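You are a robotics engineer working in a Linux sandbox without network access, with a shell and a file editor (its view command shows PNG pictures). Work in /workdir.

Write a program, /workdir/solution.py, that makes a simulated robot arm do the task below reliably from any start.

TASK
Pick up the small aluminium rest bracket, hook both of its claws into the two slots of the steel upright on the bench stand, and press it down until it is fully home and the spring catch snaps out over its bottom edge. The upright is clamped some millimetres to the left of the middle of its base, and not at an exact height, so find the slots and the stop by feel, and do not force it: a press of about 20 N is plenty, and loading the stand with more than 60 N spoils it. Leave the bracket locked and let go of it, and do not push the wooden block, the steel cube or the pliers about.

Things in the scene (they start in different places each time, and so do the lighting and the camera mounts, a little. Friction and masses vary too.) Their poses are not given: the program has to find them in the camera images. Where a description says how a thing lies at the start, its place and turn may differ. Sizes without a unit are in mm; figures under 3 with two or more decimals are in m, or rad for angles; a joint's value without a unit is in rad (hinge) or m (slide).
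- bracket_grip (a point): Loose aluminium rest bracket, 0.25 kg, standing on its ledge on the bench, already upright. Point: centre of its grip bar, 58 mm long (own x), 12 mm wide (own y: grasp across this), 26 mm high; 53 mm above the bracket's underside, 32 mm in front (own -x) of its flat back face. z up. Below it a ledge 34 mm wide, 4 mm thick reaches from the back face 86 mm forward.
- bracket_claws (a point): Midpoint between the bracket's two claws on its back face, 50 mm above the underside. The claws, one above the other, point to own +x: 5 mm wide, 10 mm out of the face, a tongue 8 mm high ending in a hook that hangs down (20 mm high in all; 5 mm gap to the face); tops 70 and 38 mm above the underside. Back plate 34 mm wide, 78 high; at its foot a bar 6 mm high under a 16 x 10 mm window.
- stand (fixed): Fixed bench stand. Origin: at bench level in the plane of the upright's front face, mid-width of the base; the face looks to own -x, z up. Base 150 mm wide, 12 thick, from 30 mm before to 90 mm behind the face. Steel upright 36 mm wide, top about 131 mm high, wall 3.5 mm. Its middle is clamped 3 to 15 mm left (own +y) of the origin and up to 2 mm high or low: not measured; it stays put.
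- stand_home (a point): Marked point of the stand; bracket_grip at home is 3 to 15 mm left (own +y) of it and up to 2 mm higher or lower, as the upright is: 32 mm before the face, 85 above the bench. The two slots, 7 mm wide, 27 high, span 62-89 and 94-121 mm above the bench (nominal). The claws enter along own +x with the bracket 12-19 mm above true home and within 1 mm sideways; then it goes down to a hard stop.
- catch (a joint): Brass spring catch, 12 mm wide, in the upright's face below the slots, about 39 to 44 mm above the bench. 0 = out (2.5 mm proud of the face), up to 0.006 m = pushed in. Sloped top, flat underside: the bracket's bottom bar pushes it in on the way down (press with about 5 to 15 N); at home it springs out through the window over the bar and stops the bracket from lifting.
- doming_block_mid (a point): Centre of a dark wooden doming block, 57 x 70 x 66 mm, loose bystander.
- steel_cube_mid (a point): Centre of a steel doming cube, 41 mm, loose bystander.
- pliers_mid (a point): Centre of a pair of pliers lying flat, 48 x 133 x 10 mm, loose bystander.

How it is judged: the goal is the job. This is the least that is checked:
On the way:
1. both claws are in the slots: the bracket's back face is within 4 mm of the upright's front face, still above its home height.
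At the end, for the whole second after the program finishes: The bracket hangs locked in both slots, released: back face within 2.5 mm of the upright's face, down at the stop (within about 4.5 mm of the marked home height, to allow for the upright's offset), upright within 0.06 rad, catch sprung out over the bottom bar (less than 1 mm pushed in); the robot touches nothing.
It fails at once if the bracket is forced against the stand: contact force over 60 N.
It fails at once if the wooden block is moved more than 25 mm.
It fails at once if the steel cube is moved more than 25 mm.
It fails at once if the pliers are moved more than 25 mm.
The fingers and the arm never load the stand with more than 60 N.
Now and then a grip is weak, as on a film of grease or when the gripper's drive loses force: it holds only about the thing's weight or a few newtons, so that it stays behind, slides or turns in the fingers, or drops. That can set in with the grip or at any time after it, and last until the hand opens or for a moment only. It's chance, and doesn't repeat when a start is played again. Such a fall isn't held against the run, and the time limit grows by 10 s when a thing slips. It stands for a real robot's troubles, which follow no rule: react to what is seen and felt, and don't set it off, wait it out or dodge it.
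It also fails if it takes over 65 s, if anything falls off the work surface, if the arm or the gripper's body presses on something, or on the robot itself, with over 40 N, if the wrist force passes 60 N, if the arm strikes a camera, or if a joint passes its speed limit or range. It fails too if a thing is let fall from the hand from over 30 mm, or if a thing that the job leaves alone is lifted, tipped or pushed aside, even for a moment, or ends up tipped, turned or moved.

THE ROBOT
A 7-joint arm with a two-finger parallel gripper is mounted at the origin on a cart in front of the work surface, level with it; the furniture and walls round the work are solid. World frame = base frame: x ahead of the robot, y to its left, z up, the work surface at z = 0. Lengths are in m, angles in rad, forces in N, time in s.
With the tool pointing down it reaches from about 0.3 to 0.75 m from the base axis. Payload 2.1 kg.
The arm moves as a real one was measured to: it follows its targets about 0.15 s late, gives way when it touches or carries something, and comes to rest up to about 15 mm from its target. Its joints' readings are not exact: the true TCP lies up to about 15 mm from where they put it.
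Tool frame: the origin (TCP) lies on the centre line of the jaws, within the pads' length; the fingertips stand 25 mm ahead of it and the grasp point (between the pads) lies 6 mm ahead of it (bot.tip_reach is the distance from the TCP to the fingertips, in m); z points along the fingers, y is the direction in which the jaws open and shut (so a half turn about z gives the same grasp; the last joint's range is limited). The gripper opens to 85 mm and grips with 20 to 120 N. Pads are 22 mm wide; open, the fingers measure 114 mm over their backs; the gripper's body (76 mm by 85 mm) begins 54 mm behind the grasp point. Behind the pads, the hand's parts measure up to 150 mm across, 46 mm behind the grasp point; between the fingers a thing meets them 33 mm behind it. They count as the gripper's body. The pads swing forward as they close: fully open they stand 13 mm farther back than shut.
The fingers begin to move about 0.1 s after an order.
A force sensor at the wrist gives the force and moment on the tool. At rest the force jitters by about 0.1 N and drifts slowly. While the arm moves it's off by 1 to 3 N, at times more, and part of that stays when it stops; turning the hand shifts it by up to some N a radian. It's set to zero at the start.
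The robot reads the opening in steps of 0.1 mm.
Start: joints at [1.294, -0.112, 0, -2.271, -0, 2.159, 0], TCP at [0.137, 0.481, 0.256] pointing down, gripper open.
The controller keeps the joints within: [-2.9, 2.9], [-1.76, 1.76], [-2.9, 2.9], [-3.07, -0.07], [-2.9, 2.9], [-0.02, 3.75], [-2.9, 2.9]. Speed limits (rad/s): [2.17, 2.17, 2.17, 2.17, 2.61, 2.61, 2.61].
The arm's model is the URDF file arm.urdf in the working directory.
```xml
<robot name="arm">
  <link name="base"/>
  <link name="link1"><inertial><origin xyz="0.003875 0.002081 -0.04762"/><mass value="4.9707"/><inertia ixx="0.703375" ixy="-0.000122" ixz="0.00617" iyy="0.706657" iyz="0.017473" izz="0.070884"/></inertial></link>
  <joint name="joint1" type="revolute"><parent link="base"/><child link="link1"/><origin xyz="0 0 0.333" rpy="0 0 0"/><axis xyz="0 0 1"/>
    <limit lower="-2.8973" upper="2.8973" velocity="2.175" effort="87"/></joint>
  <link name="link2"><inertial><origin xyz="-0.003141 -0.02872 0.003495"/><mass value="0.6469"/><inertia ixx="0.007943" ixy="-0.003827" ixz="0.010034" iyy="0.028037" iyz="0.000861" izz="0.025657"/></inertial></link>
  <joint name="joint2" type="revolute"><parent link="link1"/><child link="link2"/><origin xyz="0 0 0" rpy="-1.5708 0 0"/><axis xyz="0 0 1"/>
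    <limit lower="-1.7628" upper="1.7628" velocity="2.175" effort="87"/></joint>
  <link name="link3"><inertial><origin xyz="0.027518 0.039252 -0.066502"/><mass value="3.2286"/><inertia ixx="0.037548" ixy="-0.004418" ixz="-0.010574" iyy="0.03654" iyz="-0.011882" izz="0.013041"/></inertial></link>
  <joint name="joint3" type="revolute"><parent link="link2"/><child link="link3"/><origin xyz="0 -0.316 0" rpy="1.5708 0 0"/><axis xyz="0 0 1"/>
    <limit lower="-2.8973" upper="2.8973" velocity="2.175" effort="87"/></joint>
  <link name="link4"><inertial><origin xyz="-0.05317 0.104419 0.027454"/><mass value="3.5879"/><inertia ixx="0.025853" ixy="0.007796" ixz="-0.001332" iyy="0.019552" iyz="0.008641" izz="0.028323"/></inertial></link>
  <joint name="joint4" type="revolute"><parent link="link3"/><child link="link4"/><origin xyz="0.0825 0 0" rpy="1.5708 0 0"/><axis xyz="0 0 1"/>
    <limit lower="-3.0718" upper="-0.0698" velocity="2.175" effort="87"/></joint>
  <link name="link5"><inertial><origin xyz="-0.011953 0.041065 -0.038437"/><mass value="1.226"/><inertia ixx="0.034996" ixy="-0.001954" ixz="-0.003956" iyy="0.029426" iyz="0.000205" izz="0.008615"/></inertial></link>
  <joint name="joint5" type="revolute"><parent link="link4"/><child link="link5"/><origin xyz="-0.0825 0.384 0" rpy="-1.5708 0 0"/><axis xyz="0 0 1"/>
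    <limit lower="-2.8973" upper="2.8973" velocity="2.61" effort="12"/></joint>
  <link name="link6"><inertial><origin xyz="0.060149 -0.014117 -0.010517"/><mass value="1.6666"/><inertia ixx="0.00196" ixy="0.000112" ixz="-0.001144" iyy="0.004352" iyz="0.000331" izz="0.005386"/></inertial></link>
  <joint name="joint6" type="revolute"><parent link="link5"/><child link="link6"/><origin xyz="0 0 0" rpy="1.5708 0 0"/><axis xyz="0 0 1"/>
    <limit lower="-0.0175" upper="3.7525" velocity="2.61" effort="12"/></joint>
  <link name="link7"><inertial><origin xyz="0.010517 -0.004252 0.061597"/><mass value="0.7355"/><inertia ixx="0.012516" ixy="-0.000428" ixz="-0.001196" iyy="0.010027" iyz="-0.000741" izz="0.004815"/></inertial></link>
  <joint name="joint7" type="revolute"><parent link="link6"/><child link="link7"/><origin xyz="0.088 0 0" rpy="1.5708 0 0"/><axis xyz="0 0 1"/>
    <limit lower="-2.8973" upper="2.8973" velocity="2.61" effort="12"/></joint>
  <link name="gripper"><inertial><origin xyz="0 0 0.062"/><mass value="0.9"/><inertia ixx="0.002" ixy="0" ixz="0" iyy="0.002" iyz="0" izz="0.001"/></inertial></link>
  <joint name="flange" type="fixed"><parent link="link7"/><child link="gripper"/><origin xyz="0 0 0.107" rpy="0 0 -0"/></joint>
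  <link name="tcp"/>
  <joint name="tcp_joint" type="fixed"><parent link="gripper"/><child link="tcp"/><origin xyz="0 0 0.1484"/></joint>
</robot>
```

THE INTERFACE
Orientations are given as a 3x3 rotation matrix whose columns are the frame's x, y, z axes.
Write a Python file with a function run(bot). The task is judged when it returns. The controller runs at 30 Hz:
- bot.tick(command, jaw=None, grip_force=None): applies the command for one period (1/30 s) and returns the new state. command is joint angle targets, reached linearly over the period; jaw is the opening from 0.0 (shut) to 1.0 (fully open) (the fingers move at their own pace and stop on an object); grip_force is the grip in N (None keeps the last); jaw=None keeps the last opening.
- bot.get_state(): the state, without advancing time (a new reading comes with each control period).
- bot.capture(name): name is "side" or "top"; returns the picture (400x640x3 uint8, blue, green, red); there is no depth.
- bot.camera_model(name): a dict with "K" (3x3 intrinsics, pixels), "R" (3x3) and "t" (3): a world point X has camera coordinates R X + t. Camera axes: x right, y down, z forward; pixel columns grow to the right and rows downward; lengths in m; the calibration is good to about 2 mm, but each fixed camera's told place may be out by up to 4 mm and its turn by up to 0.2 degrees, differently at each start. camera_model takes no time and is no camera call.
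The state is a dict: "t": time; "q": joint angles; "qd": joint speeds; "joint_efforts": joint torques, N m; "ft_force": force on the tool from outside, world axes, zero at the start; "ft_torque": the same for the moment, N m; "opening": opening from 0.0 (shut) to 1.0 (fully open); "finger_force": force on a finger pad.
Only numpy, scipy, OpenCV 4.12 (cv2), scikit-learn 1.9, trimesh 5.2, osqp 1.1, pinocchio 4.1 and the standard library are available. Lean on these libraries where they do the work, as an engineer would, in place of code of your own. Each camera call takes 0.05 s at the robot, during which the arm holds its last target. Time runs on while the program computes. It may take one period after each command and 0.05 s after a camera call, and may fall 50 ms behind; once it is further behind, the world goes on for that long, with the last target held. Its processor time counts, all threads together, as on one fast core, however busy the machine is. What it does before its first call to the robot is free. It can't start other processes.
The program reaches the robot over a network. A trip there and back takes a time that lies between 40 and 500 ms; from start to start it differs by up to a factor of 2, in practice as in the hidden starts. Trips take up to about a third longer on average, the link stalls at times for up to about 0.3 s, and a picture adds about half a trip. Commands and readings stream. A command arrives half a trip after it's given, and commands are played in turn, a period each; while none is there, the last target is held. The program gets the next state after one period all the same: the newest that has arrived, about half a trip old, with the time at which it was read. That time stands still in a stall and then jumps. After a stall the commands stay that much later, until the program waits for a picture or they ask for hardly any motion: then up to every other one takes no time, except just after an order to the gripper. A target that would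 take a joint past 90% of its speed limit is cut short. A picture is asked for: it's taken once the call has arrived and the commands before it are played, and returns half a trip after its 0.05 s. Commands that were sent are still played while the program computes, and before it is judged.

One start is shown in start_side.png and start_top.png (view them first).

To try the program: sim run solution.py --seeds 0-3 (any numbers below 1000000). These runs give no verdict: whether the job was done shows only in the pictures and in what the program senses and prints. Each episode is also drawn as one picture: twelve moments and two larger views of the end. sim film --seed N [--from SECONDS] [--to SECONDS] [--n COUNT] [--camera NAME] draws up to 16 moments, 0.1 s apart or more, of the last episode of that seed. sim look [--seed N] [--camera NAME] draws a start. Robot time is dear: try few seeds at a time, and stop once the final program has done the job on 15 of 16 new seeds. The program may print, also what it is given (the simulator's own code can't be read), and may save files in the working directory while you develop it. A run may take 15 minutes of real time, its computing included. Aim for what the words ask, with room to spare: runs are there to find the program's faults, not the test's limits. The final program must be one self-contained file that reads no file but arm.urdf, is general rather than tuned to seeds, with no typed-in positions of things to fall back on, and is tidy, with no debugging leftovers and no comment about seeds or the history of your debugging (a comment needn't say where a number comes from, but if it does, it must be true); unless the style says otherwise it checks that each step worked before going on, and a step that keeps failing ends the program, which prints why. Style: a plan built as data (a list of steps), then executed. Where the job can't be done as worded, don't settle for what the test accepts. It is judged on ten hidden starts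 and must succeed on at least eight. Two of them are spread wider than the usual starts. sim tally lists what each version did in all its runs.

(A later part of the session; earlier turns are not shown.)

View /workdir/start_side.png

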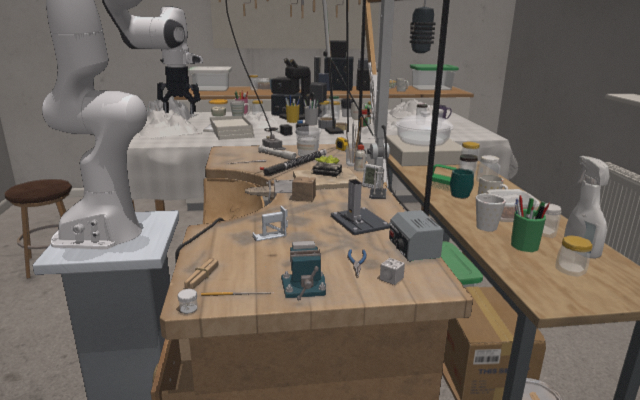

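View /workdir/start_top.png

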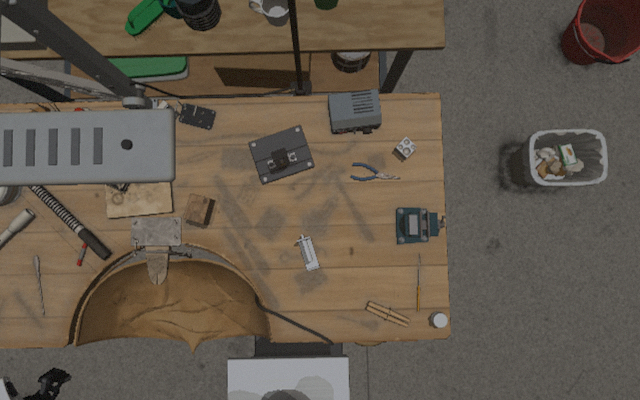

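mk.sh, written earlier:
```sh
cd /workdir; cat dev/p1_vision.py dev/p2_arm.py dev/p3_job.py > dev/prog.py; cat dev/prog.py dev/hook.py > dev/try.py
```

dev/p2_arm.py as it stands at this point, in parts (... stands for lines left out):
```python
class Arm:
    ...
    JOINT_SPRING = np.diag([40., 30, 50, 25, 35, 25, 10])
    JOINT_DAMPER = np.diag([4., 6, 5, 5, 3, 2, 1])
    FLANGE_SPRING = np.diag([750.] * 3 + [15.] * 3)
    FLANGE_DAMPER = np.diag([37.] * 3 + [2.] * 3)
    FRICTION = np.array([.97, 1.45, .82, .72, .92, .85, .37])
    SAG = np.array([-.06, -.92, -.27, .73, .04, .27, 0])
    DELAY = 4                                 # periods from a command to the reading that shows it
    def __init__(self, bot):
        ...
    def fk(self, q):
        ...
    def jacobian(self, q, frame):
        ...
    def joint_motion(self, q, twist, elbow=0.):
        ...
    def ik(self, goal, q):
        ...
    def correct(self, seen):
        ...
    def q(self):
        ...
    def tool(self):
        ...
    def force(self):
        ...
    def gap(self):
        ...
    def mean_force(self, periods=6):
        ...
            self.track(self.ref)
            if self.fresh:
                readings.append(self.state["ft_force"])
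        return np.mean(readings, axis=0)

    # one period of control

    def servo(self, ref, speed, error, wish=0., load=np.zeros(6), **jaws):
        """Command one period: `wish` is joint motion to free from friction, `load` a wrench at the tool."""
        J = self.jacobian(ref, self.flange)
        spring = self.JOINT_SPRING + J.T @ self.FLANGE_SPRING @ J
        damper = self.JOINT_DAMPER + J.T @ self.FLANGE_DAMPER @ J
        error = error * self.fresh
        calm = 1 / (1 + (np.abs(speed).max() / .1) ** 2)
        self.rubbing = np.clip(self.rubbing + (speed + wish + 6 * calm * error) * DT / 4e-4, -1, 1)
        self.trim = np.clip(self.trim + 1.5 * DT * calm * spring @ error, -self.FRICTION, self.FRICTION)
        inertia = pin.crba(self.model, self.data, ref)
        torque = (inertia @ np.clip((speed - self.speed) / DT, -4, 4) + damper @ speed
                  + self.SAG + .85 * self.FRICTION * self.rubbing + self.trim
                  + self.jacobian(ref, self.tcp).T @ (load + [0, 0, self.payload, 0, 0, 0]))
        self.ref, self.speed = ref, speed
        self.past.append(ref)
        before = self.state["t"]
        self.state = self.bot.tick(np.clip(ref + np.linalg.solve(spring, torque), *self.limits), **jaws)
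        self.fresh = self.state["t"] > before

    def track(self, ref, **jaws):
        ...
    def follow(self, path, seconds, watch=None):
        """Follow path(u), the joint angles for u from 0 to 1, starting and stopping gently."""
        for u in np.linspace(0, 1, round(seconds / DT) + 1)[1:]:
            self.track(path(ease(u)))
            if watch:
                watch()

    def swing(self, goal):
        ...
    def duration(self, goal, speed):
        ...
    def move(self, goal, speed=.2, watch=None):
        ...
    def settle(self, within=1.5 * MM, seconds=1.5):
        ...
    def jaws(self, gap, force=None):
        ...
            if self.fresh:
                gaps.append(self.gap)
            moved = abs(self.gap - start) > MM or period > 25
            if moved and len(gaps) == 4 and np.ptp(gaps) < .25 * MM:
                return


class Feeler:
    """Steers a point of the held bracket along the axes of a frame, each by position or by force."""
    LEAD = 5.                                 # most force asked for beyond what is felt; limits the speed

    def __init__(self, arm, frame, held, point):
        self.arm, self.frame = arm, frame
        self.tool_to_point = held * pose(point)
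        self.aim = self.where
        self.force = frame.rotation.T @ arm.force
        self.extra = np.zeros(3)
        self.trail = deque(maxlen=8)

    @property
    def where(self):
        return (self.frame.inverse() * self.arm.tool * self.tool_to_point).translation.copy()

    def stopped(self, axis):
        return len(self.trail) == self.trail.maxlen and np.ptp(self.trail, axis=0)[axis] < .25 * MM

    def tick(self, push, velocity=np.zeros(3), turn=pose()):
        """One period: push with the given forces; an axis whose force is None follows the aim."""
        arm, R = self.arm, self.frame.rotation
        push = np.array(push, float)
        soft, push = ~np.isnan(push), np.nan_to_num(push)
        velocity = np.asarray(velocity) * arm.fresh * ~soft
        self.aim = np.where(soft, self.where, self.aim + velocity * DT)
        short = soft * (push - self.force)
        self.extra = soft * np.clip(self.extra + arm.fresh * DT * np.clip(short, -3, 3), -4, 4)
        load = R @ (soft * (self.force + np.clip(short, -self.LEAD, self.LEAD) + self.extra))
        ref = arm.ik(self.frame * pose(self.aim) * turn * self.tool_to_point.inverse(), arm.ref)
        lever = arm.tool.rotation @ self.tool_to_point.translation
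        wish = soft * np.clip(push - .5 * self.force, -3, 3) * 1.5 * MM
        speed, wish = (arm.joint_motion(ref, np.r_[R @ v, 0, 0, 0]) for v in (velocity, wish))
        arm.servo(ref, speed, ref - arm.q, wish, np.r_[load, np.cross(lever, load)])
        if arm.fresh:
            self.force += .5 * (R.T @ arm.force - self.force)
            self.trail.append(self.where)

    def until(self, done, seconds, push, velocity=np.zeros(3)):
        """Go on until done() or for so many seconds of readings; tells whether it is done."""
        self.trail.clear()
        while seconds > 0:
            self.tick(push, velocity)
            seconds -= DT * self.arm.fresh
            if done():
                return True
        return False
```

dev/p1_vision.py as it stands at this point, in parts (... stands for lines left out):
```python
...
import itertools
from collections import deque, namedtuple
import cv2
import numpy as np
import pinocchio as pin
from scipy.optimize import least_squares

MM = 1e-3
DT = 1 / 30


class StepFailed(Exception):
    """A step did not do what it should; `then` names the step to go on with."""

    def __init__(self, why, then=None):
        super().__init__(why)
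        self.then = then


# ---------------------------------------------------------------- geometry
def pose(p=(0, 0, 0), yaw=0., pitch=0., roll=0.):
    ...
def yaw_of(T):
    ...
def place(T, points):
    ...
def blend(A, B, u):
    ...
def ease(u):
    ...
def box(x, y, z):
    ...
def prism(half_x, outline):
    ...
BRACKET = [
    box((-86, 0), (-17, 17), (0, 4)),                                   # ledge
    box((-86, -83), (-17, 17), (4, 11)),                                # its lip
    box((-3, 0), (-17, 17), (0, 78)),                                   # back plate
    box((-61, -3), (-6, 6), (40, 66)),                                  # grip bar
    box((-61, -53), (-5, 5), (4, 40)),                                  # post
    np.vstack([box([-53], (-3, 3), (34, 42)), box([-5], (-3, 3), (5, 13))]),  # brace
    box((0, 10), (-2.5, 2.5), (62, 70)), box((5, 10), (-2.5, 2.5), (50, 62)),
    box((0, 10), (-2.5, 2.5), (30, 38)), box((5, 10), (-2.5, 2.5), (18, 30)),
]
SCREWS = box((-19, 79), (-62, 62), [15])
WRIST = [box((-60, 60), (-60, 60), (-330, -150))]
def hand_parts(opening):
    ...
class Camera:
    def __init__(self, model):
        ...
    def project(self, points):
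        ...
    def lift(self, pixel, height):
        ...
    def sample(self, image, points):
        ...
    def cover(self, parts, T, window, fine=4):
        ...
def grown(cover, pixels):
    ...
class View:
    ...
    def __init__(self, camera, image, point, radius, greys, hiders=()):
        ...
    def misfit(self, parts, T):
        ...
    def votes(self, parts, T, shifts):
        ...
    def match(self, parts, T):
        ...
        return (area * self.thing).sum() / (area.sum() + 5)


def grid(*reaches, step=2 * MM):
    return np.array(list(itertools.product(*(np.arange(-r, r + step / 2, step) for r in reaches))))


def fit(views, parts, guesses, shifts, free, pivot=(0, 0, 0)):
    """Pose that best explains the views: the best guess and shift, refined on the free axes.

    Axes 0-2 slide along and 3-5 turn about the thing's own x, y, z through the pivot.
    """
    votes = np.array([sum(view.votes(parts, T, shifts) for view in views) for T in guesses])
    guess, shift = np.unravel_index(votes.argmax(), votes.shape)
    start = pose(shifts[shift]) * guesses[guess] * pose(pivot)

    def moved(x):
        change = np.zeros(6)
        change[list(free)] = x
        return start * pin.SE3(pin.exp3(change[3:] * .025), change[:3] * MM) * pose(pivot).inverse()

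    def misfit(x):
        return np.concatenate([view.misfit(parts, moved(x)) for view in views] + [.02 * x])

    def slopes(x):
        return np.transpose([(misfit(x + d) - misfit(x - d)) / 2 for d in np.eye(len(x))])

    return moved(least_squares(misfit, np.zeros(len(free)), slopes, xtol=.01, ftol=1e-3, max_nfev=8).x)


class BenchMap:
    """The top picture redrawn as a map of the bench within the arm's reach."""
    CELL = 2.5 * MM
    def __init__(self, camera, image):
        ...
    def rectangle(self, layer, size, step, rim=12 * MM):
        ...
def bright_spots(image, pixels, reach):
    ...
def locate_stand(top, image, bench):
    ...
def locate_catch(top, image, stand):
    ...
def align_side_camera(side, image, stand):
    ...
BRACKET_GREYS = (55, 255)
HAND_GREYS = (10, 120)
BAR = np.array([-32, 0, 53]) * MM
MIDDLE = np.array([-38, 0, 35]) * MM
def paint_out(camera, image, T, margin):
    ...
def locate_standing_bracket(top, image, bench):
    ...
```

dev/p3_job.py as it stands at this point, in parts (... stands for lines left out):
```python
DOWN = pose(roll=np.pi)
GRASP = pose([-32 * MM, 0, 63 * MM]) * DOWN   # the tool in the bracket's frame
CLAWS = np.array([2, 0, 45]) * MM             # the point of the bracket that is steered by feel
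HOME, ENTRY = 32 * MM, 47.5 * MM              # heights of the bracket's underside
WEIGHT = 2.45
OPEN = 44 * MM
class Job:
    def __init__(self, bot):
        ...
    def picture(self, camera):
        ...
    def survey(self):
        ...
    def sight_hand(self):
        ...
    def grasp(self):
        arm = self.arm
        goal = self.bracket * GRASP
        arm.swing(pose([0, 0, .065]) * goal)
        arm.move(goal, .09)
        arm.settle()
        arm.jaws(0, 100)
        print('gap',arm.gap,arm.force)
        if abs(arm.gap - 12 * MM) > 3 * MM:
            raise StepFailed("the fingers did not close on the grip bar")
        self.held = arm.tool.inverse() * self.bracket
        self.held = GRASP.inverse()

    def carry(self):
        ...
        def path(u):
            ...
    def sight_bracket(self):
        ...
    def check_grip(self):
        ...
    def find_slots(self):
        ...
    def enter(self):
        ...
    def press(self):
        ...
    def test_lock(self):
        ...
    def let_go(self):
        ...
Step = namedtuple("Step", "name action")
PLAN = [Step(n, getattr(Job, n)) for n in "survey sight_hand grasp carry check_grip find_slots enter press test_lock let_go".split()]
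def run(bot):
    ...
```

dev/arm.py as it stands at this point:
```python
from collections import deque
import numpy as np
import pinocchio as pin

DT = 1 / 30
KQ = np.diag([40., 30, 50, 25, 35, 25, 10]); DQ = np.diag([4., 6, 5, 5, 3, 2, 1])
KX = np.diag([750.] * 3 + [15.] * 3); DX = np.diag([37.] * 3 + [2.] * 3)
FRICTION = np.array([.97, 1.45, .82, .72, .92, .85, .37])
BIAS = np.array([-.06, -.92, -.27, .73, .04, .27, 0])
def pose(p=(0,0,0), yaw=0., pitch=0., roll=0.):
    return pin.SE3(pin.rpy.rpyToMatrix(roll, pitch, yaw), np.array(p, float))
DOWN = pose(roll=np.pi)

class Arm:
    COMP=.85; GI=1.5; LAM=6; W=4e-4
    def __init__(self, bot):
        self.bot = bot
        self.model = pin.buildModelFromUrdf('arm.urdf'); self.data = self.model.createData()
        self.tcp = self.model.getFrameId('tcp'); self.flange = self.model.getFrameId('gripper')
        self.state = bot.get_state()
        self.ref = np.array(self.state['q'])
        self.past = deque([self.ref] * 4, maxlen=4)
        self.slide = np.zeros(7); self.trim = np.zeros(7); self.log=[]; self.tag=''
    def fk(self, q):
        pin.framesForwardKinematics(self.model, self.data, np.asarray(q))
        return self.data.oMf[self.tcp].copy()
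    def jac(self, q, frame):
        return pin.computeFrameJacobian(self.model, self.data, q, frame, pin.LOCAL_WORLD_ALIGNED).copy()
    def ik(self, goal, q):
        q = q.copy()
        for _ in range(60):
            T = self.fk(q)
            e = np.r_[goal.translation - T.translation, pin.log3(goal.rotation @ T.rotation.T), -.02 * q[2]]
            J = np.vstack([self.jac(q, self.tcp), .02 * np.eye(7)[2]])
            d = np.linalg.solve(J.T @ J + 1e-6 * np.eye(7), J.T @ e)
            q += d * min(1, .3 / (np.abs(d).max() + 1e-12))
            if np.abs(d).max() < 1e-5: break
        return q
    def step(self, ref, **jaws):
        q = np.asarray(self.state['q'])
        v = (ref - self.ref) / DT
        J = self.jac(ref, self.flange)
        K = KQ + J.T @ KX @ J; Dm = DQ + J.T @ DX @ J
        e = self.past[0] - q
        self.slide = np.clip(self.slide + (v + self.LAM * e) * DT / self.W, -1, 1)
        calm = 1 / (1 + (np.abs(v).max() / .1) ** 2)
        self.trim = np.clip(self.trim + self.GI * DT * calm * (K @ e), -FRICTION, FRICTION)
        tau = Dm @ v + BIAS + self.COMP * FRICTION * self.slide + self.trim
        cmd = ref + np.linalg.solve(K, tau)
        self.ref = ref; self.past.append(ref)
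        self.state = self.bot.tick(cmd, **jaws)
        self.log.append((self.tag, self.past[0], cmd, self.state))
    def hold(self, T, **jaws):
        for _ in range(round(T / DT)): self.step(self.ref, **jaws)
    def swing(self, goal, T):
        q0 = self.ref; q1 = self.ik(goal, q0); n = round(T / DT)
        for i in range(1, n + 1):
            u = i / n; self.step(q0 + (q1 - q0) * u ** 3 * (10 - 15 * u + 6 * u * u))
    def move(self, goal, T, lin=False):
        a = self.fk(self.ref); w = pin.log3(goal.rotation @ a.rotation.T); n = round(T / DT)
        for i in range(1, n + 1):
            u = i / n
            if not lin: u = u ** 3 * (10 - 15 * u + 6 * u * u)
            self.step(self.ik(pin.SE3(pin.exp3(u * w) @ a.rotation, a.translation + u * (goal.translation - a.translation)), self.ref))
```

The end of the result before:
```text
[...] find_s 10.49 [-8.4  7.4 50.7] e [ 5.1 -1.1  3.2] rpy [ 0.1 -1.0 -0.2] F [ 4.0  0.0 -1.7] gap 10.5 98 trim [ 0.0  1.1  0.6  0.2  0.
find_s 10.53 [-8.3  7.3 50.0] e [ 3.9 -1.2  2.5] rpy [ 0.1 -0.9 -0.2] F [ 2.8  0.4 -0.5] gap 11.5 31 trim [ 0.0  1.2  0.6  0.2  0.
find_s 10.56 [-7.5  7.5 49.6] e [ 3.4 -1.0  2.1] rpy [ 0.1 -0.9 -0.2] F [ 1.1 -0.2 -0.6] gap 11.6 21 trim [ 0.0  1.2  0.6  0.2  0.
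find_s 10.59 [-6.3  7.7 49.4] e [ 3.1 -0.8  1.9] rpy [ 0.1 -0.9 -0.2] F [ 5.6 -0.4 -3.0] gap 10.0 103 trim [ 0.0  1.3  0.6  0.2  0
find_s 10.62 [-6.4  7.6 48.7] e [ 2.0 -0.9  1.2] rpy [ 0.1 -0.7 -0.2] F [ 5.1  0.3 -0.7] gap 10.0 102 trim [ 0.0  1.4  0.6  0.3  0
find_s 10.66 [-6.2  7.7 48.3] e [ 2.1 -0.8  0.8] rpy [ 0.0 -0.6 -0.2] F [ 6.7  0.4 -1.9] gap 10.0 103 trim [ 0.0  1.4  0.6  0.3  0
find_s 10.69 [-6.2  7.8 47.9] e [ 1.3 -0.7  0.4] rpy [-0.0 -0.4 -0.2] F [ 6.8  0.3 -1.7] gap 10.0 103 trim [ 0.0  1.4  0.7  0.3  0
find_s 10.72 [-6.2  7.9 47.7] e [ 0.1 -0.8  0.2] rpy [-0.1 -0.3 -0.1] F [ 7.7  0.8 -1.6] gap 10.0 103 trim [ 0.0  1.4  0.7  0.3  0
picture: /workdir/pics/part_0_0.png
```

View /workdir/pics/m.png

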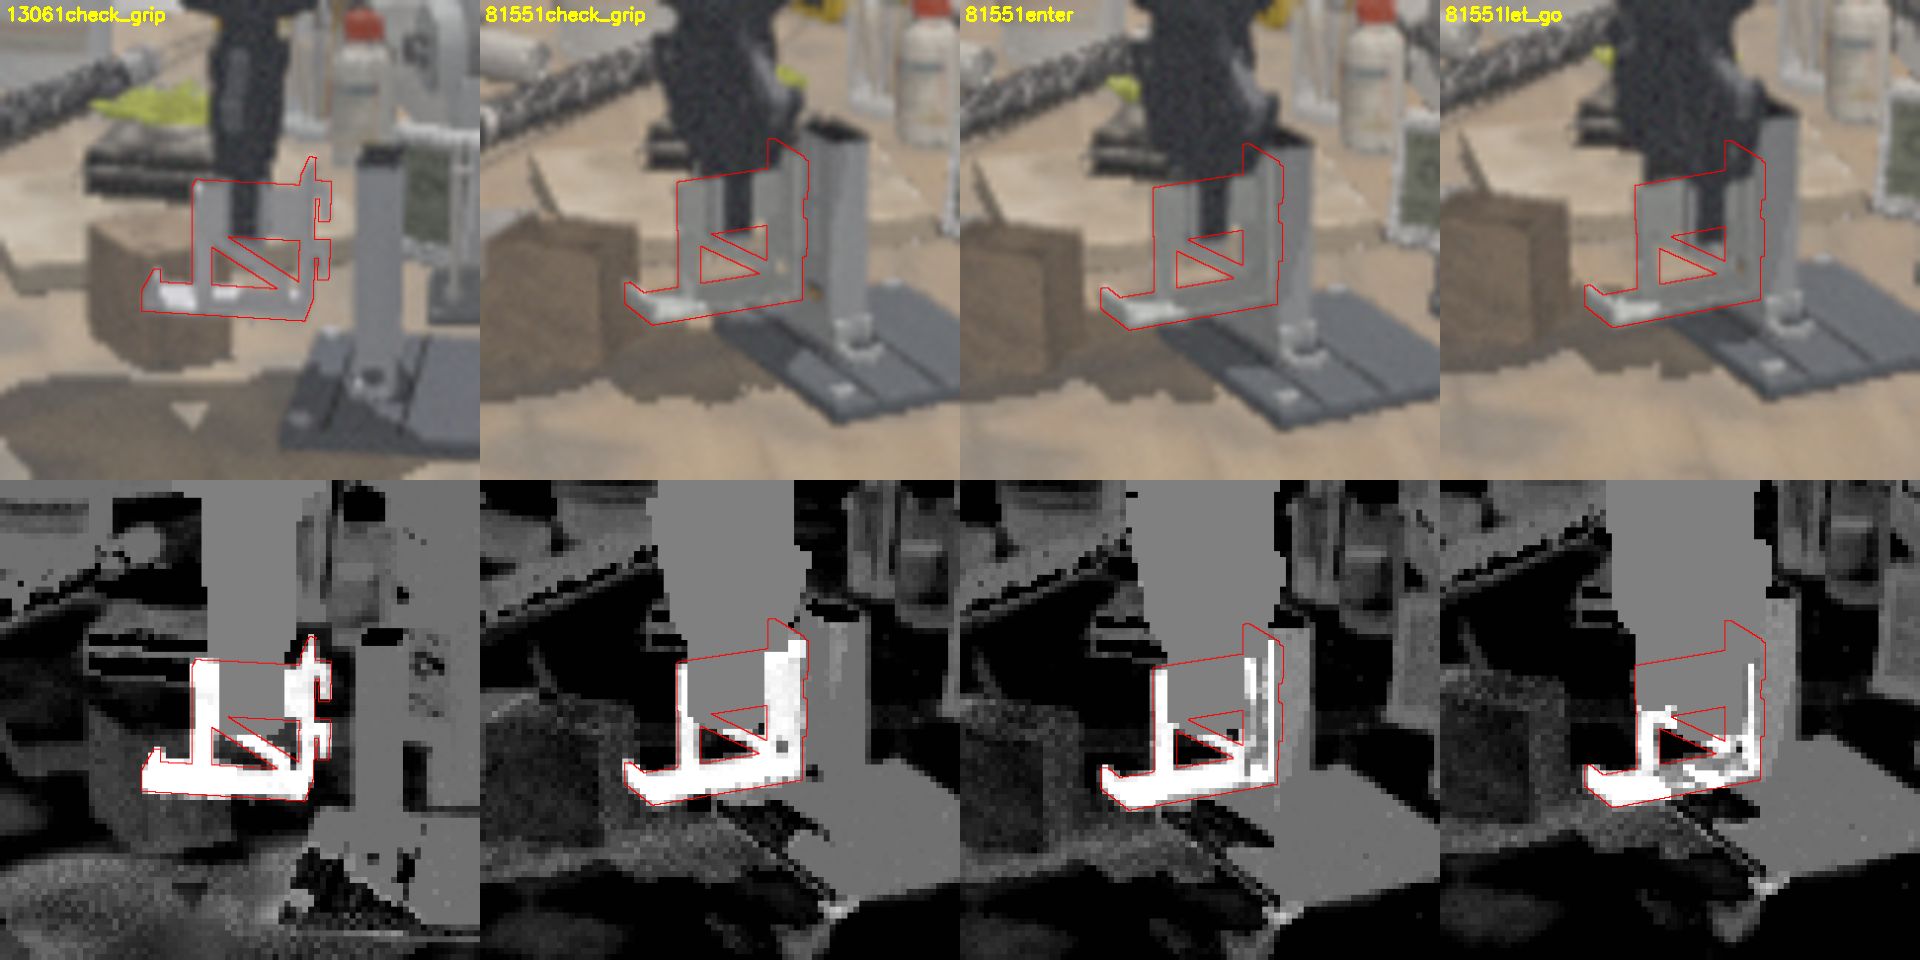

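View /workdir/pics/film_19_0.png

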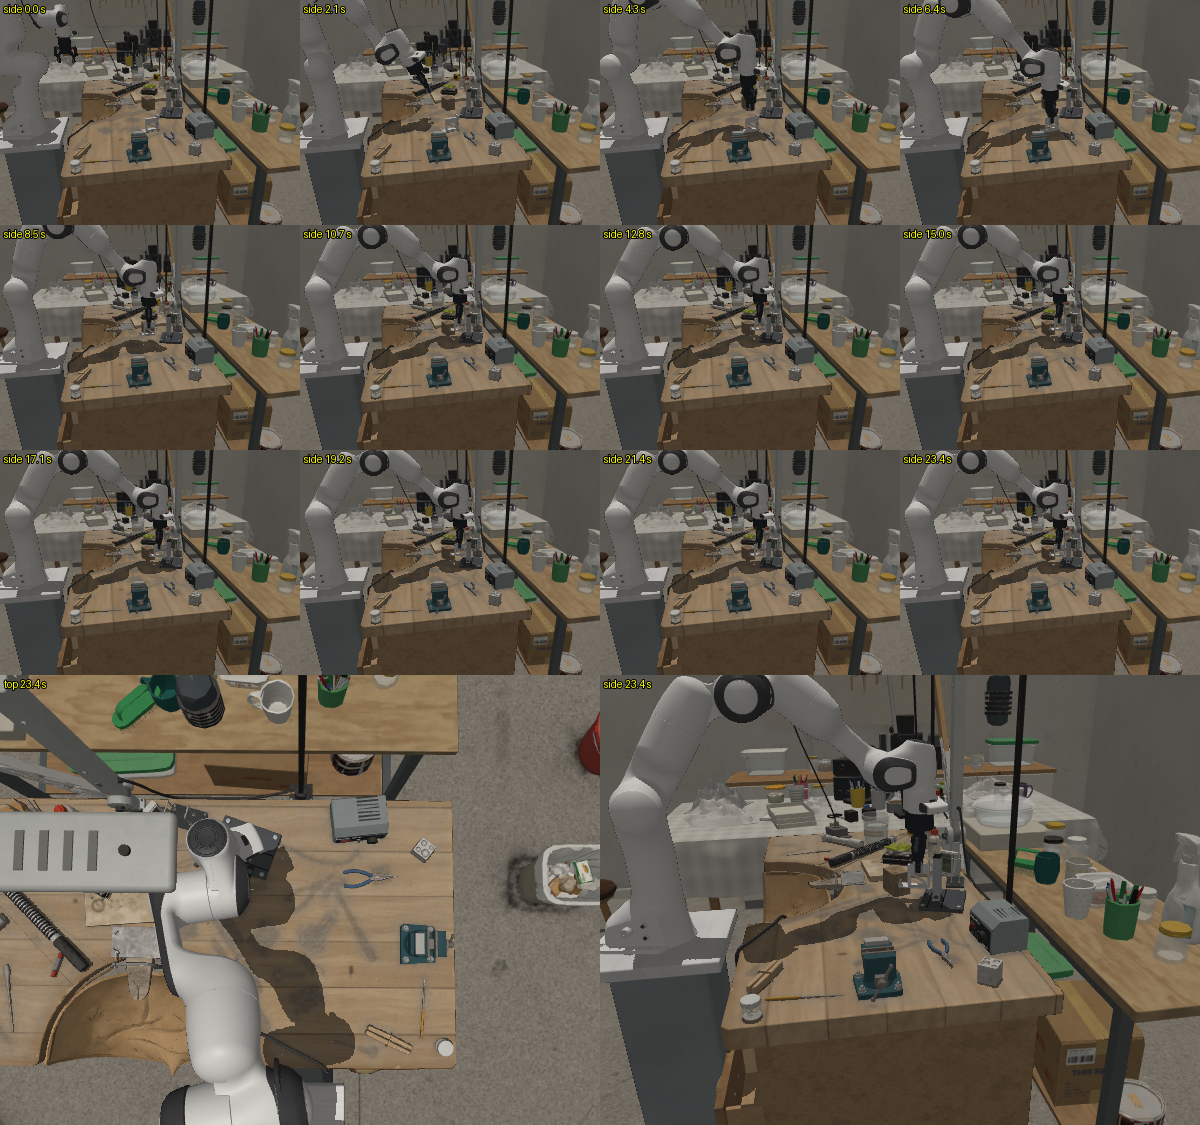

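```bash
cd /workdir; python3 - <<'E'
s=open('dev/p2_arm.py').read()
s=s[:s.index('class Feeler')]
s=s.replace('''    def servo(self, ref, speed, error, wish=0., load=np.zeros(6), **jaws):''','''    def servo(self, ref, speed, error, wish=0., load=np.zeros(6), **jaws):''')
s=s.replace('''        for u in np.linspace(0, 1, round(seconds / DT) + 1)[1:]:
            self.track(path(ease(u)))
            if watch:
                watch()
''','''        before = self.force
        for u in np.linspace(0, 1, round(seconds / DT) + 1)[1:]:
            self.track(path(ease(u)))
            if np.linalg.norm(self.force - before) > 14:
                self.give_way()
                raise StepFailed("the hand ran into something")
            if watch:
                watch()

    def give_way(self):
        """Take the place where the arm is as its reference."""
        self.ref, self.speed = self.q, np.zeros(7)
        self.past.extend([self.ref] * self.DELAY)
''')
s+='''class Feeler:
    """Steers a point of the held bracket along the axes of a frame, each by position or by force."""
    STIFFNESS = 1200.                         # N/m between the aim and the point, on a force axis
    GAIN = 2 * MM                             # speed of the aim per newton of force error
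    SPEED = 13 * MM

    def __init__(self, arm, frame, held, point):
        self.arm, self.frame = arm, frame
        self.tool_to_point = held * pose(point)
        self.aim = self.where
        self.aims = deque([self.aim] * arm.DELAY, maxlen=arm.DELAY)
        self.force = frame.rotation.T @ arm.force
        self.trail = deque(maxlen=8)
        self.turn = np.zeros(3)               # rotation of the bracket from the frame's axes
        self.guided = False                   # the upright, not the arm, sets the bracket's turn

    @property
    def point(self):
        return self.frame.inverse() * self.arm.tool * self.tool_to_point

    @property
    def where(self):
        return self.point.translation.copy()

    def stopped(self, axis):
        return len(self.trail) == self.trail.maxlen and np.ptp(self.trail, axis=0)[axis] < .4 * MM

    def tick(self, push, velocity):
        """One period: push with the given forces; an axis whose force is None moves at its velocity."""
        arm, R, point = self.arm, self.frame.rotation, self.point
        push = np.array(push, float)
        soft, push = ~np.isnan(push), np.nan_to_num(push)
        short = push - self.force
        limit = np.where(short * self.force < -4, 2.5, 1) * self.SPEED    # let go faster than press
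        velocity = arm.fresh * np.where(soft, np.clip(self.GAIN * short, -limit, limit), velocity)
        self.aim = self.aim + velocity * DT
        behind = self.aims[0] - point.translation
        self.aims.append(self.aim)
        goal = pin.SE3(pin.exp3(self.turn), self.aim - soft * behind)
        ref = arm.ik(self.frame * goal * self.tool_to_point.inverse(), arm.ref)

        lever = arm.tool.rotation @ self.tool_to_point.translation
        load = R @ (soft * behind * self.STIFFNESS)
        askew = R @ pin.log3(goal.rotation @ point.rotation.T) * (not self.guided)
        error = arm.joint_motion(ref, np.r_[R @ (~soft * behind) - np.cross(askew, lever), askew])
        wish = soft * np.clip(push - .5 * self.force, -3, 3) * MM
        speed, wish = (arm.joint_motion(ref, np.r_[R @ v, 0, 0, 0]) for v in (velocity, wish))
        arm.servo(ref, speed, error, wish, np.r_[load, np.cross(lever, load)])
        if arm.fresh:
            self.force += .6 * (R.T @ arm.force - self.force)
            self.trail.append(self.where)

    def until(self, done, seconds, push, velocity=0.):
        """Go on until done() or for so many seconds of readings; tells whether it is done."""
        self.trail.clear()
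        while seconds > 0:
            self.tick(push, velocity)
            seconds -= DT * self.arm.fresh
            if done():
                return True
        return False
'''
open('dev/p2_arm.py','w').write(s)

s=open('dev/p1_vision.py').read()
s=s.replace('''class StepFailed(Exception):
    """A step did not do what it should; `then` names the step to go on with."""

    def __init__(self, why, then=None):
        super().__init__(why)
        self.then = then
''','''class StepFailed(Exception):
    """A step did not do what it should; the message says why."""
''')
s+='''

def locate_loose_bracket(pictures, bench):
    """Full pose of the bracket wherever it has come to rest, and how well it fits the top picture."""
    (top, image), _ = pictures
    changed = bench.light * np.clip(1 - 2 * BenchMap(top, top.empty).light, 0, 1)
    cell = np.unravel_index(cv2.GaussianBlur(changed, (0, 0), 7).argmax(), changed.shape)
    middle = np.array([bench.x[cell], bench.y[cell], 25 * MM])
    views = [View(camera, image, middle, 40, BRACKET_GREYS) for camera, image in pictures]
    rests = [(0, MIDDLE[2]), (np.pi / 2, 17 * MM), (-np.pi / 2, 17 * MM)]
    found = []
    for roll, height in rests:
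        guesses = [pose([*middle[:2], height + 3 * MM], yaw, 0, roll) * pose(-MIDDLE) for yaw in np.radians(np.arange(0, 360, 12))]
        found.append(fit(views, BRACKET, guesses, grid(.03, .03, .006, step=3 * MM), range(6), MIDDLE, 15))
    bracket = min(found, key=lambda T: sum(np.square(view.misfit(BRACKET, T)).sum() for view in views))
    return bracket, views[0].match(BRACKET, bracket)
'''
s=s.replace("def fit(views, parts, guesses, shifts, free, pivot=(0, 0, 0)):","def fit(views, parts, guesses, shifts, free, pivot=(0, 0, 0), rounds=8):").replace("max_nfev=8","max_nfev=rounds")
open('dev/p1_vision.py','w').write(s)
E
cat > dev/p3_job.py <<'E'


# --------------------------------------------------------------------- job

DOWN = pose(roll=np.pi)
GRASP = pose([-32 * MM, 0, 63 * MM]) * DOWN   # the tool in the bracket's frame
CLAWS = np.array([2, 0, 45]) * MM             # the point of the bracket that is steered by feel
LOW, HOME, ENTRY = np.array([20, 32, 47.5]) * MM   # the bracket's underside: carried, locked, entering
WEIGHT = 2.45
GRIP = 100
OPEN = 44 * MM


def tilt(T):
    return np.arccos(np.clip(T.rotation[2, 2], -1, 1))


class Job:
    """The steps of the plan and what they have learnt about the scene."""

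    def __init__(self, bot):
        self.bot, self.arm = bot, Arm(bot)
        self.top, self.side = (Camera(bot.camera_model(name)) for name in ("top", "side"))
        self.stand = self.bracket = None      # poses in the world
        self.held = GRASP.inverse()           # the bracket in the tool's frame
        self.slots_y = None                   # best guess of the slots, left of the stand's origin
        self.feel = self.face = self.grip_gap = None

    # seeing and checking

    def picture(self, camera):
        return np.float32(self.bot.capture("top" if camera is self.top else "side"))

    def pictures(self):
        return [(camera, self.picture(camera)) for camera in (self.top, self.side)]

    def sight_bracket(self, expected):
        """The bracket as the side camera sees it, slid or pitched from where it is expected; or None."""
        image = self.picture(self.side)
        hand = hand_parts(self.arm.state["opening"]), self.arm.tool
        view = View(self.side, image, expected.act(MIDDLE), 40, BRACKET_GREYS, [hand])
        guesses = [expected * pose(BAR, pitch=a) * pose(-BAR) for a in np.radians(np.arange(-45, 46, 5))]
        seen = fit([view], BRACKET, guesses, grid(.03, 0, .04) @ expected.rotation.T, (0, 2, 4), MIDDLE)
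        d = expected.inverse() * seen  #D
        print('   seen', (d.act(BAR) - BAR) * 1e3, np.degrees(pin.log3(d.rotation)[1]).round(2), round(view.match(BRACKET, seen),2),'at',((self.stand.inverse()*seen).act(CLAWS)-CLAWS)*1e3)  #D
        return seen if view.match(BRACKET, seen) > .65 else None

    def require_seen(self, expected, within, why):
        seen = self.sight_bracket(expected)
        if seen is None:
            raise StepFailed(why)
        change = expected.inverse() * seen
        if np.linalg.norm(change.act(MIDDLE) - MIDDLE) > within or tilt(change) > .055:
            raise StepFailed(why)
        return change.act(MIDDLE) - MIDDLE

    def watch_grip(self):
        if self.arm.state["finger_force"] < .7 * GRIP or abs(self.arm.gap - self.grip_gap) > .8 * MM:
            raise StepFailed("the grip gave way")

    def close_fingers(self):
        self.arm.jaws(0, GRIP)
        self.grip_gap, self.held = self.arm.gap, GRASP.inverse()
        print('   gap',self.grip_gap*1e3,self.arm.state['finger_force'])  #D
        if abs(self.grip_gap - 11.5 * MM) > 2.5 * MM:
            raise StepFailed("the fingers did not close on the grip bar")

    def open_fingers(self):
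        self.arm.payload = 0
        self.arm.jaws(OPEN)
        if self.arm.gap < OPEN - 5 * MM:
            raise StepFailed("the fingers did not open")

    def at_stand(self, x, y, z):
        return self.stand * pose([x, y, z])

    # the steps

    def survey(self):
        (_, top), (_, side) = self.pictures()
        bench = BenchMap(self.top, top)
        self.stand = locate_stand(self.top, top, bench)
        self.slots_y = locate_catch(self.top, top, self.stand)
        self.bracket = locate_standing_bracket(self.top, top, bench)
        align_side_camera(self.side, side, self.stand)
        paint_out(self.top, top, self.bracket, 2)
        paint_out(self.side, side, self.bracket, 2)
        print('   stand',self.stand.translation,round(np.degrees(yaw_of(self.stand))),'bracket',self.bracket.translation,round(np.degrees(yaw_of(self.bracket))),'catch',self.slots_y*1e3)  #D

    def sight_hand(self):
        """Show the fingers to both cameras and learn how far the joint readings are out."""
        arm = self.arm
        x, y, _ = self.bracket.act(BAR) + self.stand.act(BAR)
        arm.track(arm.ref, jaw=OPEN / (85 * MM))
        arm.swing(pose(yaw=np.arctan2(y, x)) * pose([.48, 0, .18], pitch=-.55) * DOWN)
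        arm.settle(4 * MM)
        pictures = self.pictures()
        tool, parts = arm.tool, hand_parts(arm.state["opening"])
        views = [View(camera, image, tool.act(np.array([0, 0, -.05])), 45, HAND_GREYS, [(WRIST, tool)])
                 for camera, image in pictures]
        seen = fit(views, parts, [tool], grid(.027, .027, .027, step=3 * MM), (0, 1, 2))
        print('   hand', (seen.translation-tool.translation)*1e3, np.array([v.match(parts,seen) for v in views]))  #D
        if min(view.match(parts, seen) for view in views) < .65:
            raise StepFailed("the hand does not show where it should")
        arm.correct(seen.translation)

    def grasp(self):
        arm, goal = self.arm, self.bracket * GRASP
        arm.swing(pose([0, 0, .075]) * goal)
        arm.settle(5 * MM)
        arm.move(goal, .09)
        arm.settle()
        arm.force_zero = arm.mean_force()
        self.close_fingers()

    def lift(self):
        arm = self.arm
        arm.payload = WEIGHT
        arm.move(pose([0, 0, LOW]) * arm.fk(arm.ref), .06, self.watch_grip)
        arm.settle(3 * MM)
        weight = (arm.force_zero - arm.mean_force())[2]
        print('   weight',weight)  #D
        if weight < .5 * WEIGHT:
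            raise StepFailed("the bracket stayed on the bench")

    def carry(self):
        """Bring the claws before the slots, keeping low until the stand is near."""
        arm = self.arm
        start = self.stand.inverse() * arm.fk(arm.ref) * self.held
        end = pose([-19 * MM, self.slots_y - 5 * MM, ENTRY])

        def path(u):
            T = blend(start, end, u)
            x, y, _ = T.translation
            x = min(x, blend(start, end, ease(2 * u)).translation[0])     # first get before the face
            from_base = np.hypot(max(-.03 - x, 0), max(abs(y) - .09, 0))
            rise = ease(3 * u) * ease(1 - from_base / .08)
            T.translation = np.array([x, y, blend(start, end, rise).translation[2]])
            return arm.ik(self.stand * T * self.held.inverse(), arm.ref)

        arm.follow(path, .4 + arm.duration(self.stand * end * self.held.inverse(), .15), self.watch_grip)
        arm.settle()
        shift = self.require_seen(arm.tool * self.held, 8 * MM, "the bracket has slipped in the fingers")
        self.held = self.held * pose(shift)

    def touch_face(self):
        arm = self.arm
        arm.force_zero = arm.mean_force()
        feel = self.feel = Feeler(arm, self.stand, self.held, CLAWS)
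        way = np.array([0, self.slots_y - 5 * MM, ENTRY + CLAWS[2]]) - feel.aim
        feel.until(lambda: False, np.linalg.norm(way[1:]) / (15 * MM), [None] * 3,
                   15 * MM * way * [0, 1, 1] / np.linalg.norm(way[1:]))

        def touched():
            self.watch_grip()
            if feel.where[0] > CLAWS[0] + 6 * MM:
                raise StepFailed("the claws met nothing")
            return feel.force[0] > 3

        if not feel.until(touched, 4, (6, None, None)):
            raise StepFailed("the claws did not reach the upright")
        already_in = feel.where[0] > CLAWS[0] - 4.5 * MM
        self.face = feel.where[0] - 10 * MM * already_in
        print('   touch', (feel.where - CLAWS) * 1e3)  #D

    def find_slots(self):
        """Slide the claws to and fro on the face, at several heights, until they drop in."""
        feel = self.feel

        def dropped():
            self.watch_grip()
            return feel.where[0] > self.face + 2 * MM

        for y, z in np.array([(6, 0), (6, 3), (-8, 3), (-8, -3), (8, -3), (10, 0), (-11, 0)]) * MM:
            way = (np.array([0, self.slots_y + y, ENTRY + CLAWS[2] + z]) - feel.aim) * [0, 1, 1]
            seconds = np.linalg.norm(way) / (6 * MM)
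            if feel.until(dropped, seconds, (6, None, None), way / seconds):
                print('   found', (feel.where - CLAWS) * 1e3, feel.force, y, z)  #D
                return
        raise StepFailed("the claws found no slots")

    def enter(self):
        feel = self.feel

        def seated():
            self.watch_grip()
            return feel.where[0] > self.face + 8.5 * MM and feel.force[0] > 6

        if not feel.until(seated, 4, (9, 0, None)):
            raise StepFailed("the claws stuck part way in")
        print('   entered', (feel.where - CLAWS) * 1e3, feel.force)  #D
        _, y, z = feel.where - CLAWS
        self.require_seen(self.at_stand(0, y, z), 4.5 * MM, "the back face is not on the upright")
        self.slots_y = y

    def press(self):
        feel = self.feel
        feel.guided = True

        def home():
            if feel.where[2] < CLAWS[2] + HOME - 9 * MM:
                raise StepFailed("the fingers slid down the grip bar")
            return feel.force[2] < -17 and feel.stopped(2)

        if not feel.until(home, 6, (5, 0, -19)):
            raise StepFailed("the press did not come to a stop")
        print('   pressed', (feel.where - CLAWS) * 1e3, feel.force)  #D
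        if feel.where[2] > CLAWS[2] + HOME + 6 * MM:
            raise StepFailed("the bracket stopped short of home")

    def test_lock(self):
        """Pull upward: only the sprung catch can hold the bracket down."""
        feel = self.feel
        stop = feel.where[2]
        feel.until(lambda: feel.force[2] > 5.5 or feel.where[2] > stop + 5.5 * MM, 4, (0, 0, 8))
        print('   pulled', (feel.where - CLAWS) * 1e3, feel.force)  #D
        locked = feel.force[2] > 5.5
        feel.until(lambda: feel.force[2] < -6, 3, (2, 0, -9))
        print('   again', (feel.where - CLAWS) * 1e3, feel.force)  #D
        if not locked:
            raise StepFailed("the catch does not hold the bracket")

    def unload(self):
        rest = (0, 0, -WEIGHT)
        self.feel.until(lambda: np.abs(self.feel.force - rest).max() < 2, 2, rest)
        self.arm.give_way()

    def let_go(self):
        arm = self.arm
        self.unload()
        self.open_fingers()
        arm.move(pose([0, 0, .07]) * arm.fk(arm.ref) * pose([-.015, 0, 0]), .12)
        arm.settle(5 * MM)
        self.require_seen(self.at_stand(0, self.slots_y, HOME), 6 * MM, "the bracket does not hang at home")

    # the steps that make good a failure

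    def regrip(self):
        """Take a fresh grip on the bracket where it hangs."""
        arm = self.arm
        self.unload()
        self.open_fingers()
        seen = self.sight_bracket(self.at_stand(0, self.slots_y, HOME + 5 * MM))
        x, _, z = (self.stand.inverse() * seen).act(CLAWS) - CLAWS if seen is not None else (1, 1, 1)
        if abs(x) > 6 * MM or not HOME - 6 * MM < z < ENTRY + 4 * MM:
            raise StepFailed("the bracket is not on the upright")
        arm.move(self.at_stand(0, self.slots_y, z) * GRASP, .06)
        arm.settle()
        arm.force_zero = arm.mean_force() - [0, 0, WEIGHT]
        self.close_fingers()
        arm.payload = WEIGHT
        self.feel = Feeler(arm, self.stand, self.held, CLAWS)

    def put_down(self):
        """Stand whatever is still in the fingers on the bench, and open them."""
        arm = self.arm
        arm.give_way() if arm.speed.max() < .1 else arm.settle(5 * MM, .5)
        here = self.stand.inverse() * arm.fk(arm.ref) * self.held
        x, y, z = here.translation
        if arm.gap > 5 * MM and x > -.05 and abs(y) < .12:
            if x > -15 * MM:
                arm.move(self.stand * pose([-17 * MM - x, 0, 0]) * here * self.held.inverse(), .04)
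            arm.move(self.stand * pose([-.052 - x, -.025 * (y > -.02), 0]) * here * self.held.inverse(), .07)
        if arm.gap > 5 * MM:
            seen = self.sight_bracket(arm.tool * self.held)
            if seen is not None and tilt(seen) > .06:
                self.held = arm.tool.inverse() * seen
                level = pose(seen.act(BAR), yaw_of(seen)) * pose(-BAR)
                arm.move(level * self.held.inverse())
            arm.settle(3 * MM, .3)
            arm.force_zero = arm.mean_force(4)
            feel = Feeler(arm, pose(yaw=yaw_of(arm.tool * self.held)), self.held, BAR)
            feel.turn = pin.log3(feel.point.rotation)
            feel.until(lambda: feel.force[2] < -4 or arm.tool.translation[2] < .055, 4, (None, None, None), (0, 0, -.03))
            arm.give_way()
        self.open_fingers()

    def look_again(self):
        """Draw the arm back, out of the cameras' way, and find the bracket afresh."""
        arm = self.arm
        self.open_fingers()
        x, y, z = arm.tool.translation
        arm.move(pose([x, y, max(z, .17)], yaw_of(arm.tool)) * DOWN)
        arm.swing(pose(yaw=np.arctan2(y, x) + .6) * pose([.36, 0, .22]) * DOWN)
        pictures = self.pictures()
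        self.bracket, match = locate_loose_bracket(pictures, BenchMap(*pictures[0]))
        print('   loose',(self.stand.inverse()*self.bracket).translation*1e3,np.degrees(pin.rpy.matrixToRpy(self.bracket.rotation)),match)  #D
        if match < .7:
            raise StepFailed("the bracket is not to be seen")
        if tilt(self.bracket) > .5:
            raise StepFailed("the bracket has fallen over")
        if tilt(self.bracket) < .07 and self.bracket.act(MIDDLE)[2] < MIDDLE[2] + 4 * MM:
            self.bracket = pose([*self.bracket.act(BAR)[:2], BAR[2]], yaw_of(self.bracket)) * pose(-BAR)


# -------------------------------------------------------------------- plan

Step = namedtuple("Step", "name action then if_failed")

PLAN = [
    Step("survey",     Job.survey,     "sight hand", "survey"),
    Step("sight hand", Job.sight_hand, "grasp",      "sight hand"),
    Step("grasp",      Job.grasp,      "lift",       "look again"),
    Step("lift",       Job.lift,       "carry",      "put down"),
    Step("carry",      Job.carry,      "touch face", "put down"),
    Step("touch face", Job.touch_face, "find slots", "put down"),
    Step("find slots", Job.find_slots, "enter",      "put down"),
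    Step("enter",      Job.enter,      "press",      "put down"),
    Step("press",      Job.press,      "test lock",  "regrip"),
    Step("test lock",  Job.test_lock,  "let go",     "regrip"),
    Step("let go",     Job.let_go,     None,         "regrip"),
    Step("regrip",     Job.regrip,     "press",      "look again"),
    Step("put down",   Job.put_down,   "look again", "put down"),
    Step("look again", Job.look_again, "grasp",      "look again"),
]
TRIES = 3


def run(bot):
    job, steps, failures = Job(bot), {step.name: step for step in PLAN}, Counter()
    step = PLAN[0]
    while step:
        try:
            step.action(job)
            step = steps.get(step.then)
        except StepFailed as why:
            failures[step.name] += 1
            if failures[step.name] == TRIES:
                print(f"Giving up: '{step.name}' failed {TRIES} times, last because {why}.")
                return
            print(f"'{step.name}' failed because {why}; going on with '{step.if_failed}'.")
            step = steps[step.if_failed]
    print("The bracket is locked on the upright and released.")
E
sed -i 's/^from collections import deque/from collections import Counter, deque/' dev/p1_vision.py
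sh dev/mk.sh; time sim run dev/try.py --seeds 0-3
```

```text
seed 0: ran (22.13 s, 0.14 s of it while the program computed)
  peaks (forces smoothed over 0.04 s; joint_speed as a share of its limit): {'wrist_N': 16.22, 'joint_speed': 0.51}
  printed:
    -- 0.0 survey
       stand [0.7 0.1 0. ] -20 bracket [ 0.61 -0.1   0.  ] 13 catch 12.5
    -- 0.3 sight hand
       hand [-0.04 -1.3  -4.71] [0.87 0.91]
    -- 2.9 grasp
       gap 10.458782201405151 99.59020972251892
    -- 6.8 lift
       weight 2.9876963545618223
    -- 7.9 carry
       seen [-1.97  0.   -0.27] 0.55 0.9 at [-21.95   7.71  47.59]
    -- 10.7 touch face
       touch [-8.53  6.96 47.21]
    -- 12.5 find slots
       found [-6.28  9.23 48.19] [ 1.58 -0.32  0.22] 0.006 0.0
    -- 13.1 enter
       entered [ 1.56 10.25 46.76] [6.   0.24 0.1 ]
       seen [ 1.63  0.   -0.14] 0.81 0.89 at [ 1.52 10.25 46.13]
    -- 14.1 press
       pressed [ 1.17  9.57 34.5 ] [  5.16   0.26 -17.26]
    -- 16.2 test lock
       pulled [ 1.24 10.34 36.98] [1.3  0.29 5.52]
       again [ 1.01 10.15 35.17] [ 1.67  0.07 -6.1 ]
    -- 18.2 let go
       seen [ 0.71 -0.    1.93] -0.6 0.9 at [ 0.79 10.25 34.29]
    The bracket is locked on the upright and released.
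    data/log_13061.pkl
seed 1: ran (21.44 s, 0.26 s of it while the program computed)
  peaks (forces smoothed over 0.04 s; joint_speed as a share of its limit): {'wrist_N': 16.12, 'joint_speed': 0.51}
  printed:
    -- 0.0 survey
       stand [0.65 0.13 0.  ] 18 bracket [ 0.61 -0.14  0.  ] -37 catch 6.0
    -- 0.5 sight hand
       hand [-6.4   2.54 -3.02] [0.86 0.91]
    -- 3.2 grasp
       gap 10.606088992974238 98.73297929763794
    -- 7.1 lift
       weight 2.6809486026258043
    -- 8.2 carry
       seen [ 2.48 -0.    0.84] 0.61 0.9 at [-16.91   1.69  48.92]
    -- 10.9 touch face
       touch [-9.77  0.69 46.77]
    -- 12.2 find slots
       found [-6.1   2.84 47.99] [0.67 0.75 0.25] 0.006 0.0
    -- 12.9 enter
       entered [ 0.42  3.42 47.  ] [ 6.04  0.19 -0.34]
       seen [0. 0. 0.] 0.0 0.88 at [-0.    3.42 47.  ]
    -- 14.0 press
       pressed [-0.39  3.85 32.03] [  5.25   0.04 -17.12]
    -- 16.4 test lock
       pulled [ 0.26  3.71 34.23] [ 0.46 -0.13  5.68]
       again [-0.18  3.79 32.55] [ 2.49 -0.45 -6.32]
    -- 18.1 let go
       seen [-2.09  0.    0.05] -1.53 0.87 at [-1.88  3.42 32.96]
    The bracket is locked on the upright and released.
    data/log_81551.pkl
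seed 2: ran (34.85 s, 0.75 s of it while the program computed)
  peaks (forces smoothed over 0.04 s; joint_speed as a share of its limit): {'wrist_N': 16.41, 'joint_speed': 0.52}
  printed:
    -- 0.0 survey
       stand [0.66 0.07 0.  ] -17 bracket [ 0.47 -0.13  0.  ] 0 catch 9.5
    -- 0.5 sight hand
       hand [-1.35 -0.61 -4.55] [0.87 0.93]
    -- 3.2 grasp
       gap 10.311475409836065 99.90382790565491
    -- 6.9 lift
    'lift' failed because the grip gave way; going on with 'put down'.
    -- 7.0 put down
       seen [-0.79  0.    1.42] -1.04 0.94 at [-127.27 -250.69    2.43]
    -- 8.3 look again
       loose [-261.2     6.29   39.7 ] [ 69.54 -10.67 -28.68] 0.98054266
    'look again' failed because the bracket has fallen over; going on with 'look again'.
    -- 11.9 look again
       loose [-127.04 -246.74    0.96] [ 2.49 -0.9   1.15] 0.9451041
    -- 15.0 grasp
       gap 10.458782201405151 99.605051279068
    -- 19.4 lift
       weight 3.3766281412047148
    -- 20.8 carry
       seen [-1.46  0.    0.2 ] -0.2 0.93 at [-20.7    5.83  48.07]
    -- 24.1 touch face
       touch [ 0.4   4.52 47.19]
    -- 26.6 find slots
       found [ 0.41  4.54 47.19] [ 3.44 -0.03 -0.12] 0.006 0.0
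    -- 26.6 enter
       entered [ 0.69  4.52 47.24] [ 6.07 -0.01 -0.26]
       seen [ 0.83 -0.    0.05] 1.0 0.91 at [ 0.68  4.52 46.69]
    -- 27.0 press
       pressed [ 0.27  4.78 34.49] [  5.05   0.11 -17.2 ]
    -- 29.2 test lock
       pulled [ 0.31  5.   36.81] [0.88 0.2  5.78]
       again [ 0.17  4.75 35.06] [ 1.66  0.1  -6.3 ]
    -- 30.9 let go
       seen [-0.19 -0.    2.26] -0.52 0.9 at [-0.12  4.52 34.56]
    The bracket is locked on the upright and released.
    data/log_44863.pkl
seed 3: ran (25.88 s, 0.14 s of it while the program computed)
  peaks (forces smoothed over 0.04 s; joint_speed as a share of its limit): {'wrist_N': 15.98, 'joint_speed': 0.52}
  printed:
    -- 0.0 survey
       stand [0.66 0.04 0.  ] 3 bracket [ 0.57 -0.12  0.  ] -10 catch 4.0
    -- 0.4 sight hand
       hand [-2.   -5.99 -5.06] [0.92 0.92]
    -- 3.1 grasp
       gap 10.458782201405151 100.05471467971802
    -- 6.9 lift
       weight 2.5686688304919465
    -- 8.3 carry
       seen [-1.45  0.    1.07] -0.22 0.87 at [-20.66   0.    49.65]
    -- 10.5 touch face
       touch [-9.54 -0.77 46.81]
    -- 12.2 find slots
       found [-6.35 -2.88 52.85] [ 0.09 -0.65  1.4 ] -0.008 0.003
    -- 16.6 enter
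       entered [ 0.23 -3.01 52.2 ] [ 6.07 -0.15 -1.03]
       seen [ 0.61  0.   -0.02] 0.7 0.85 at [ 0.51 -3.01 51.77]
    -- 17.7 press
       pressed [-0.35 -2.54 32.97] [  4.79  -0.06 -17.01]
    -- 20.4 test lock
       pulled [ 0.11 -2.43 35.21] [0.55 0.09 5.83]
       again [-0.15 -2.34 33.52] [ 2.22  0.01 -6.11]
    -- 22.2 let go
       seen [-0.67 -0.    0.77] -0.92 0.85 at [-0.54 -3.01 33.32]
    The bracket is locked on the upright and released.
    data/log_29042.pkl
seed 0 drawn, picture: /workdir/pics/film_23_0.png
seed 1 drawn, picture: /workdir/pics/film_23_1.png
seed 2 drawn, picture: /workdir/pics/film_23_2.png
seed 3 drawn, picture: /workdir/pics/film_23_3.png
4 run

real	1m15.262s
user	0m0.032s
sys	0m0.012s
```

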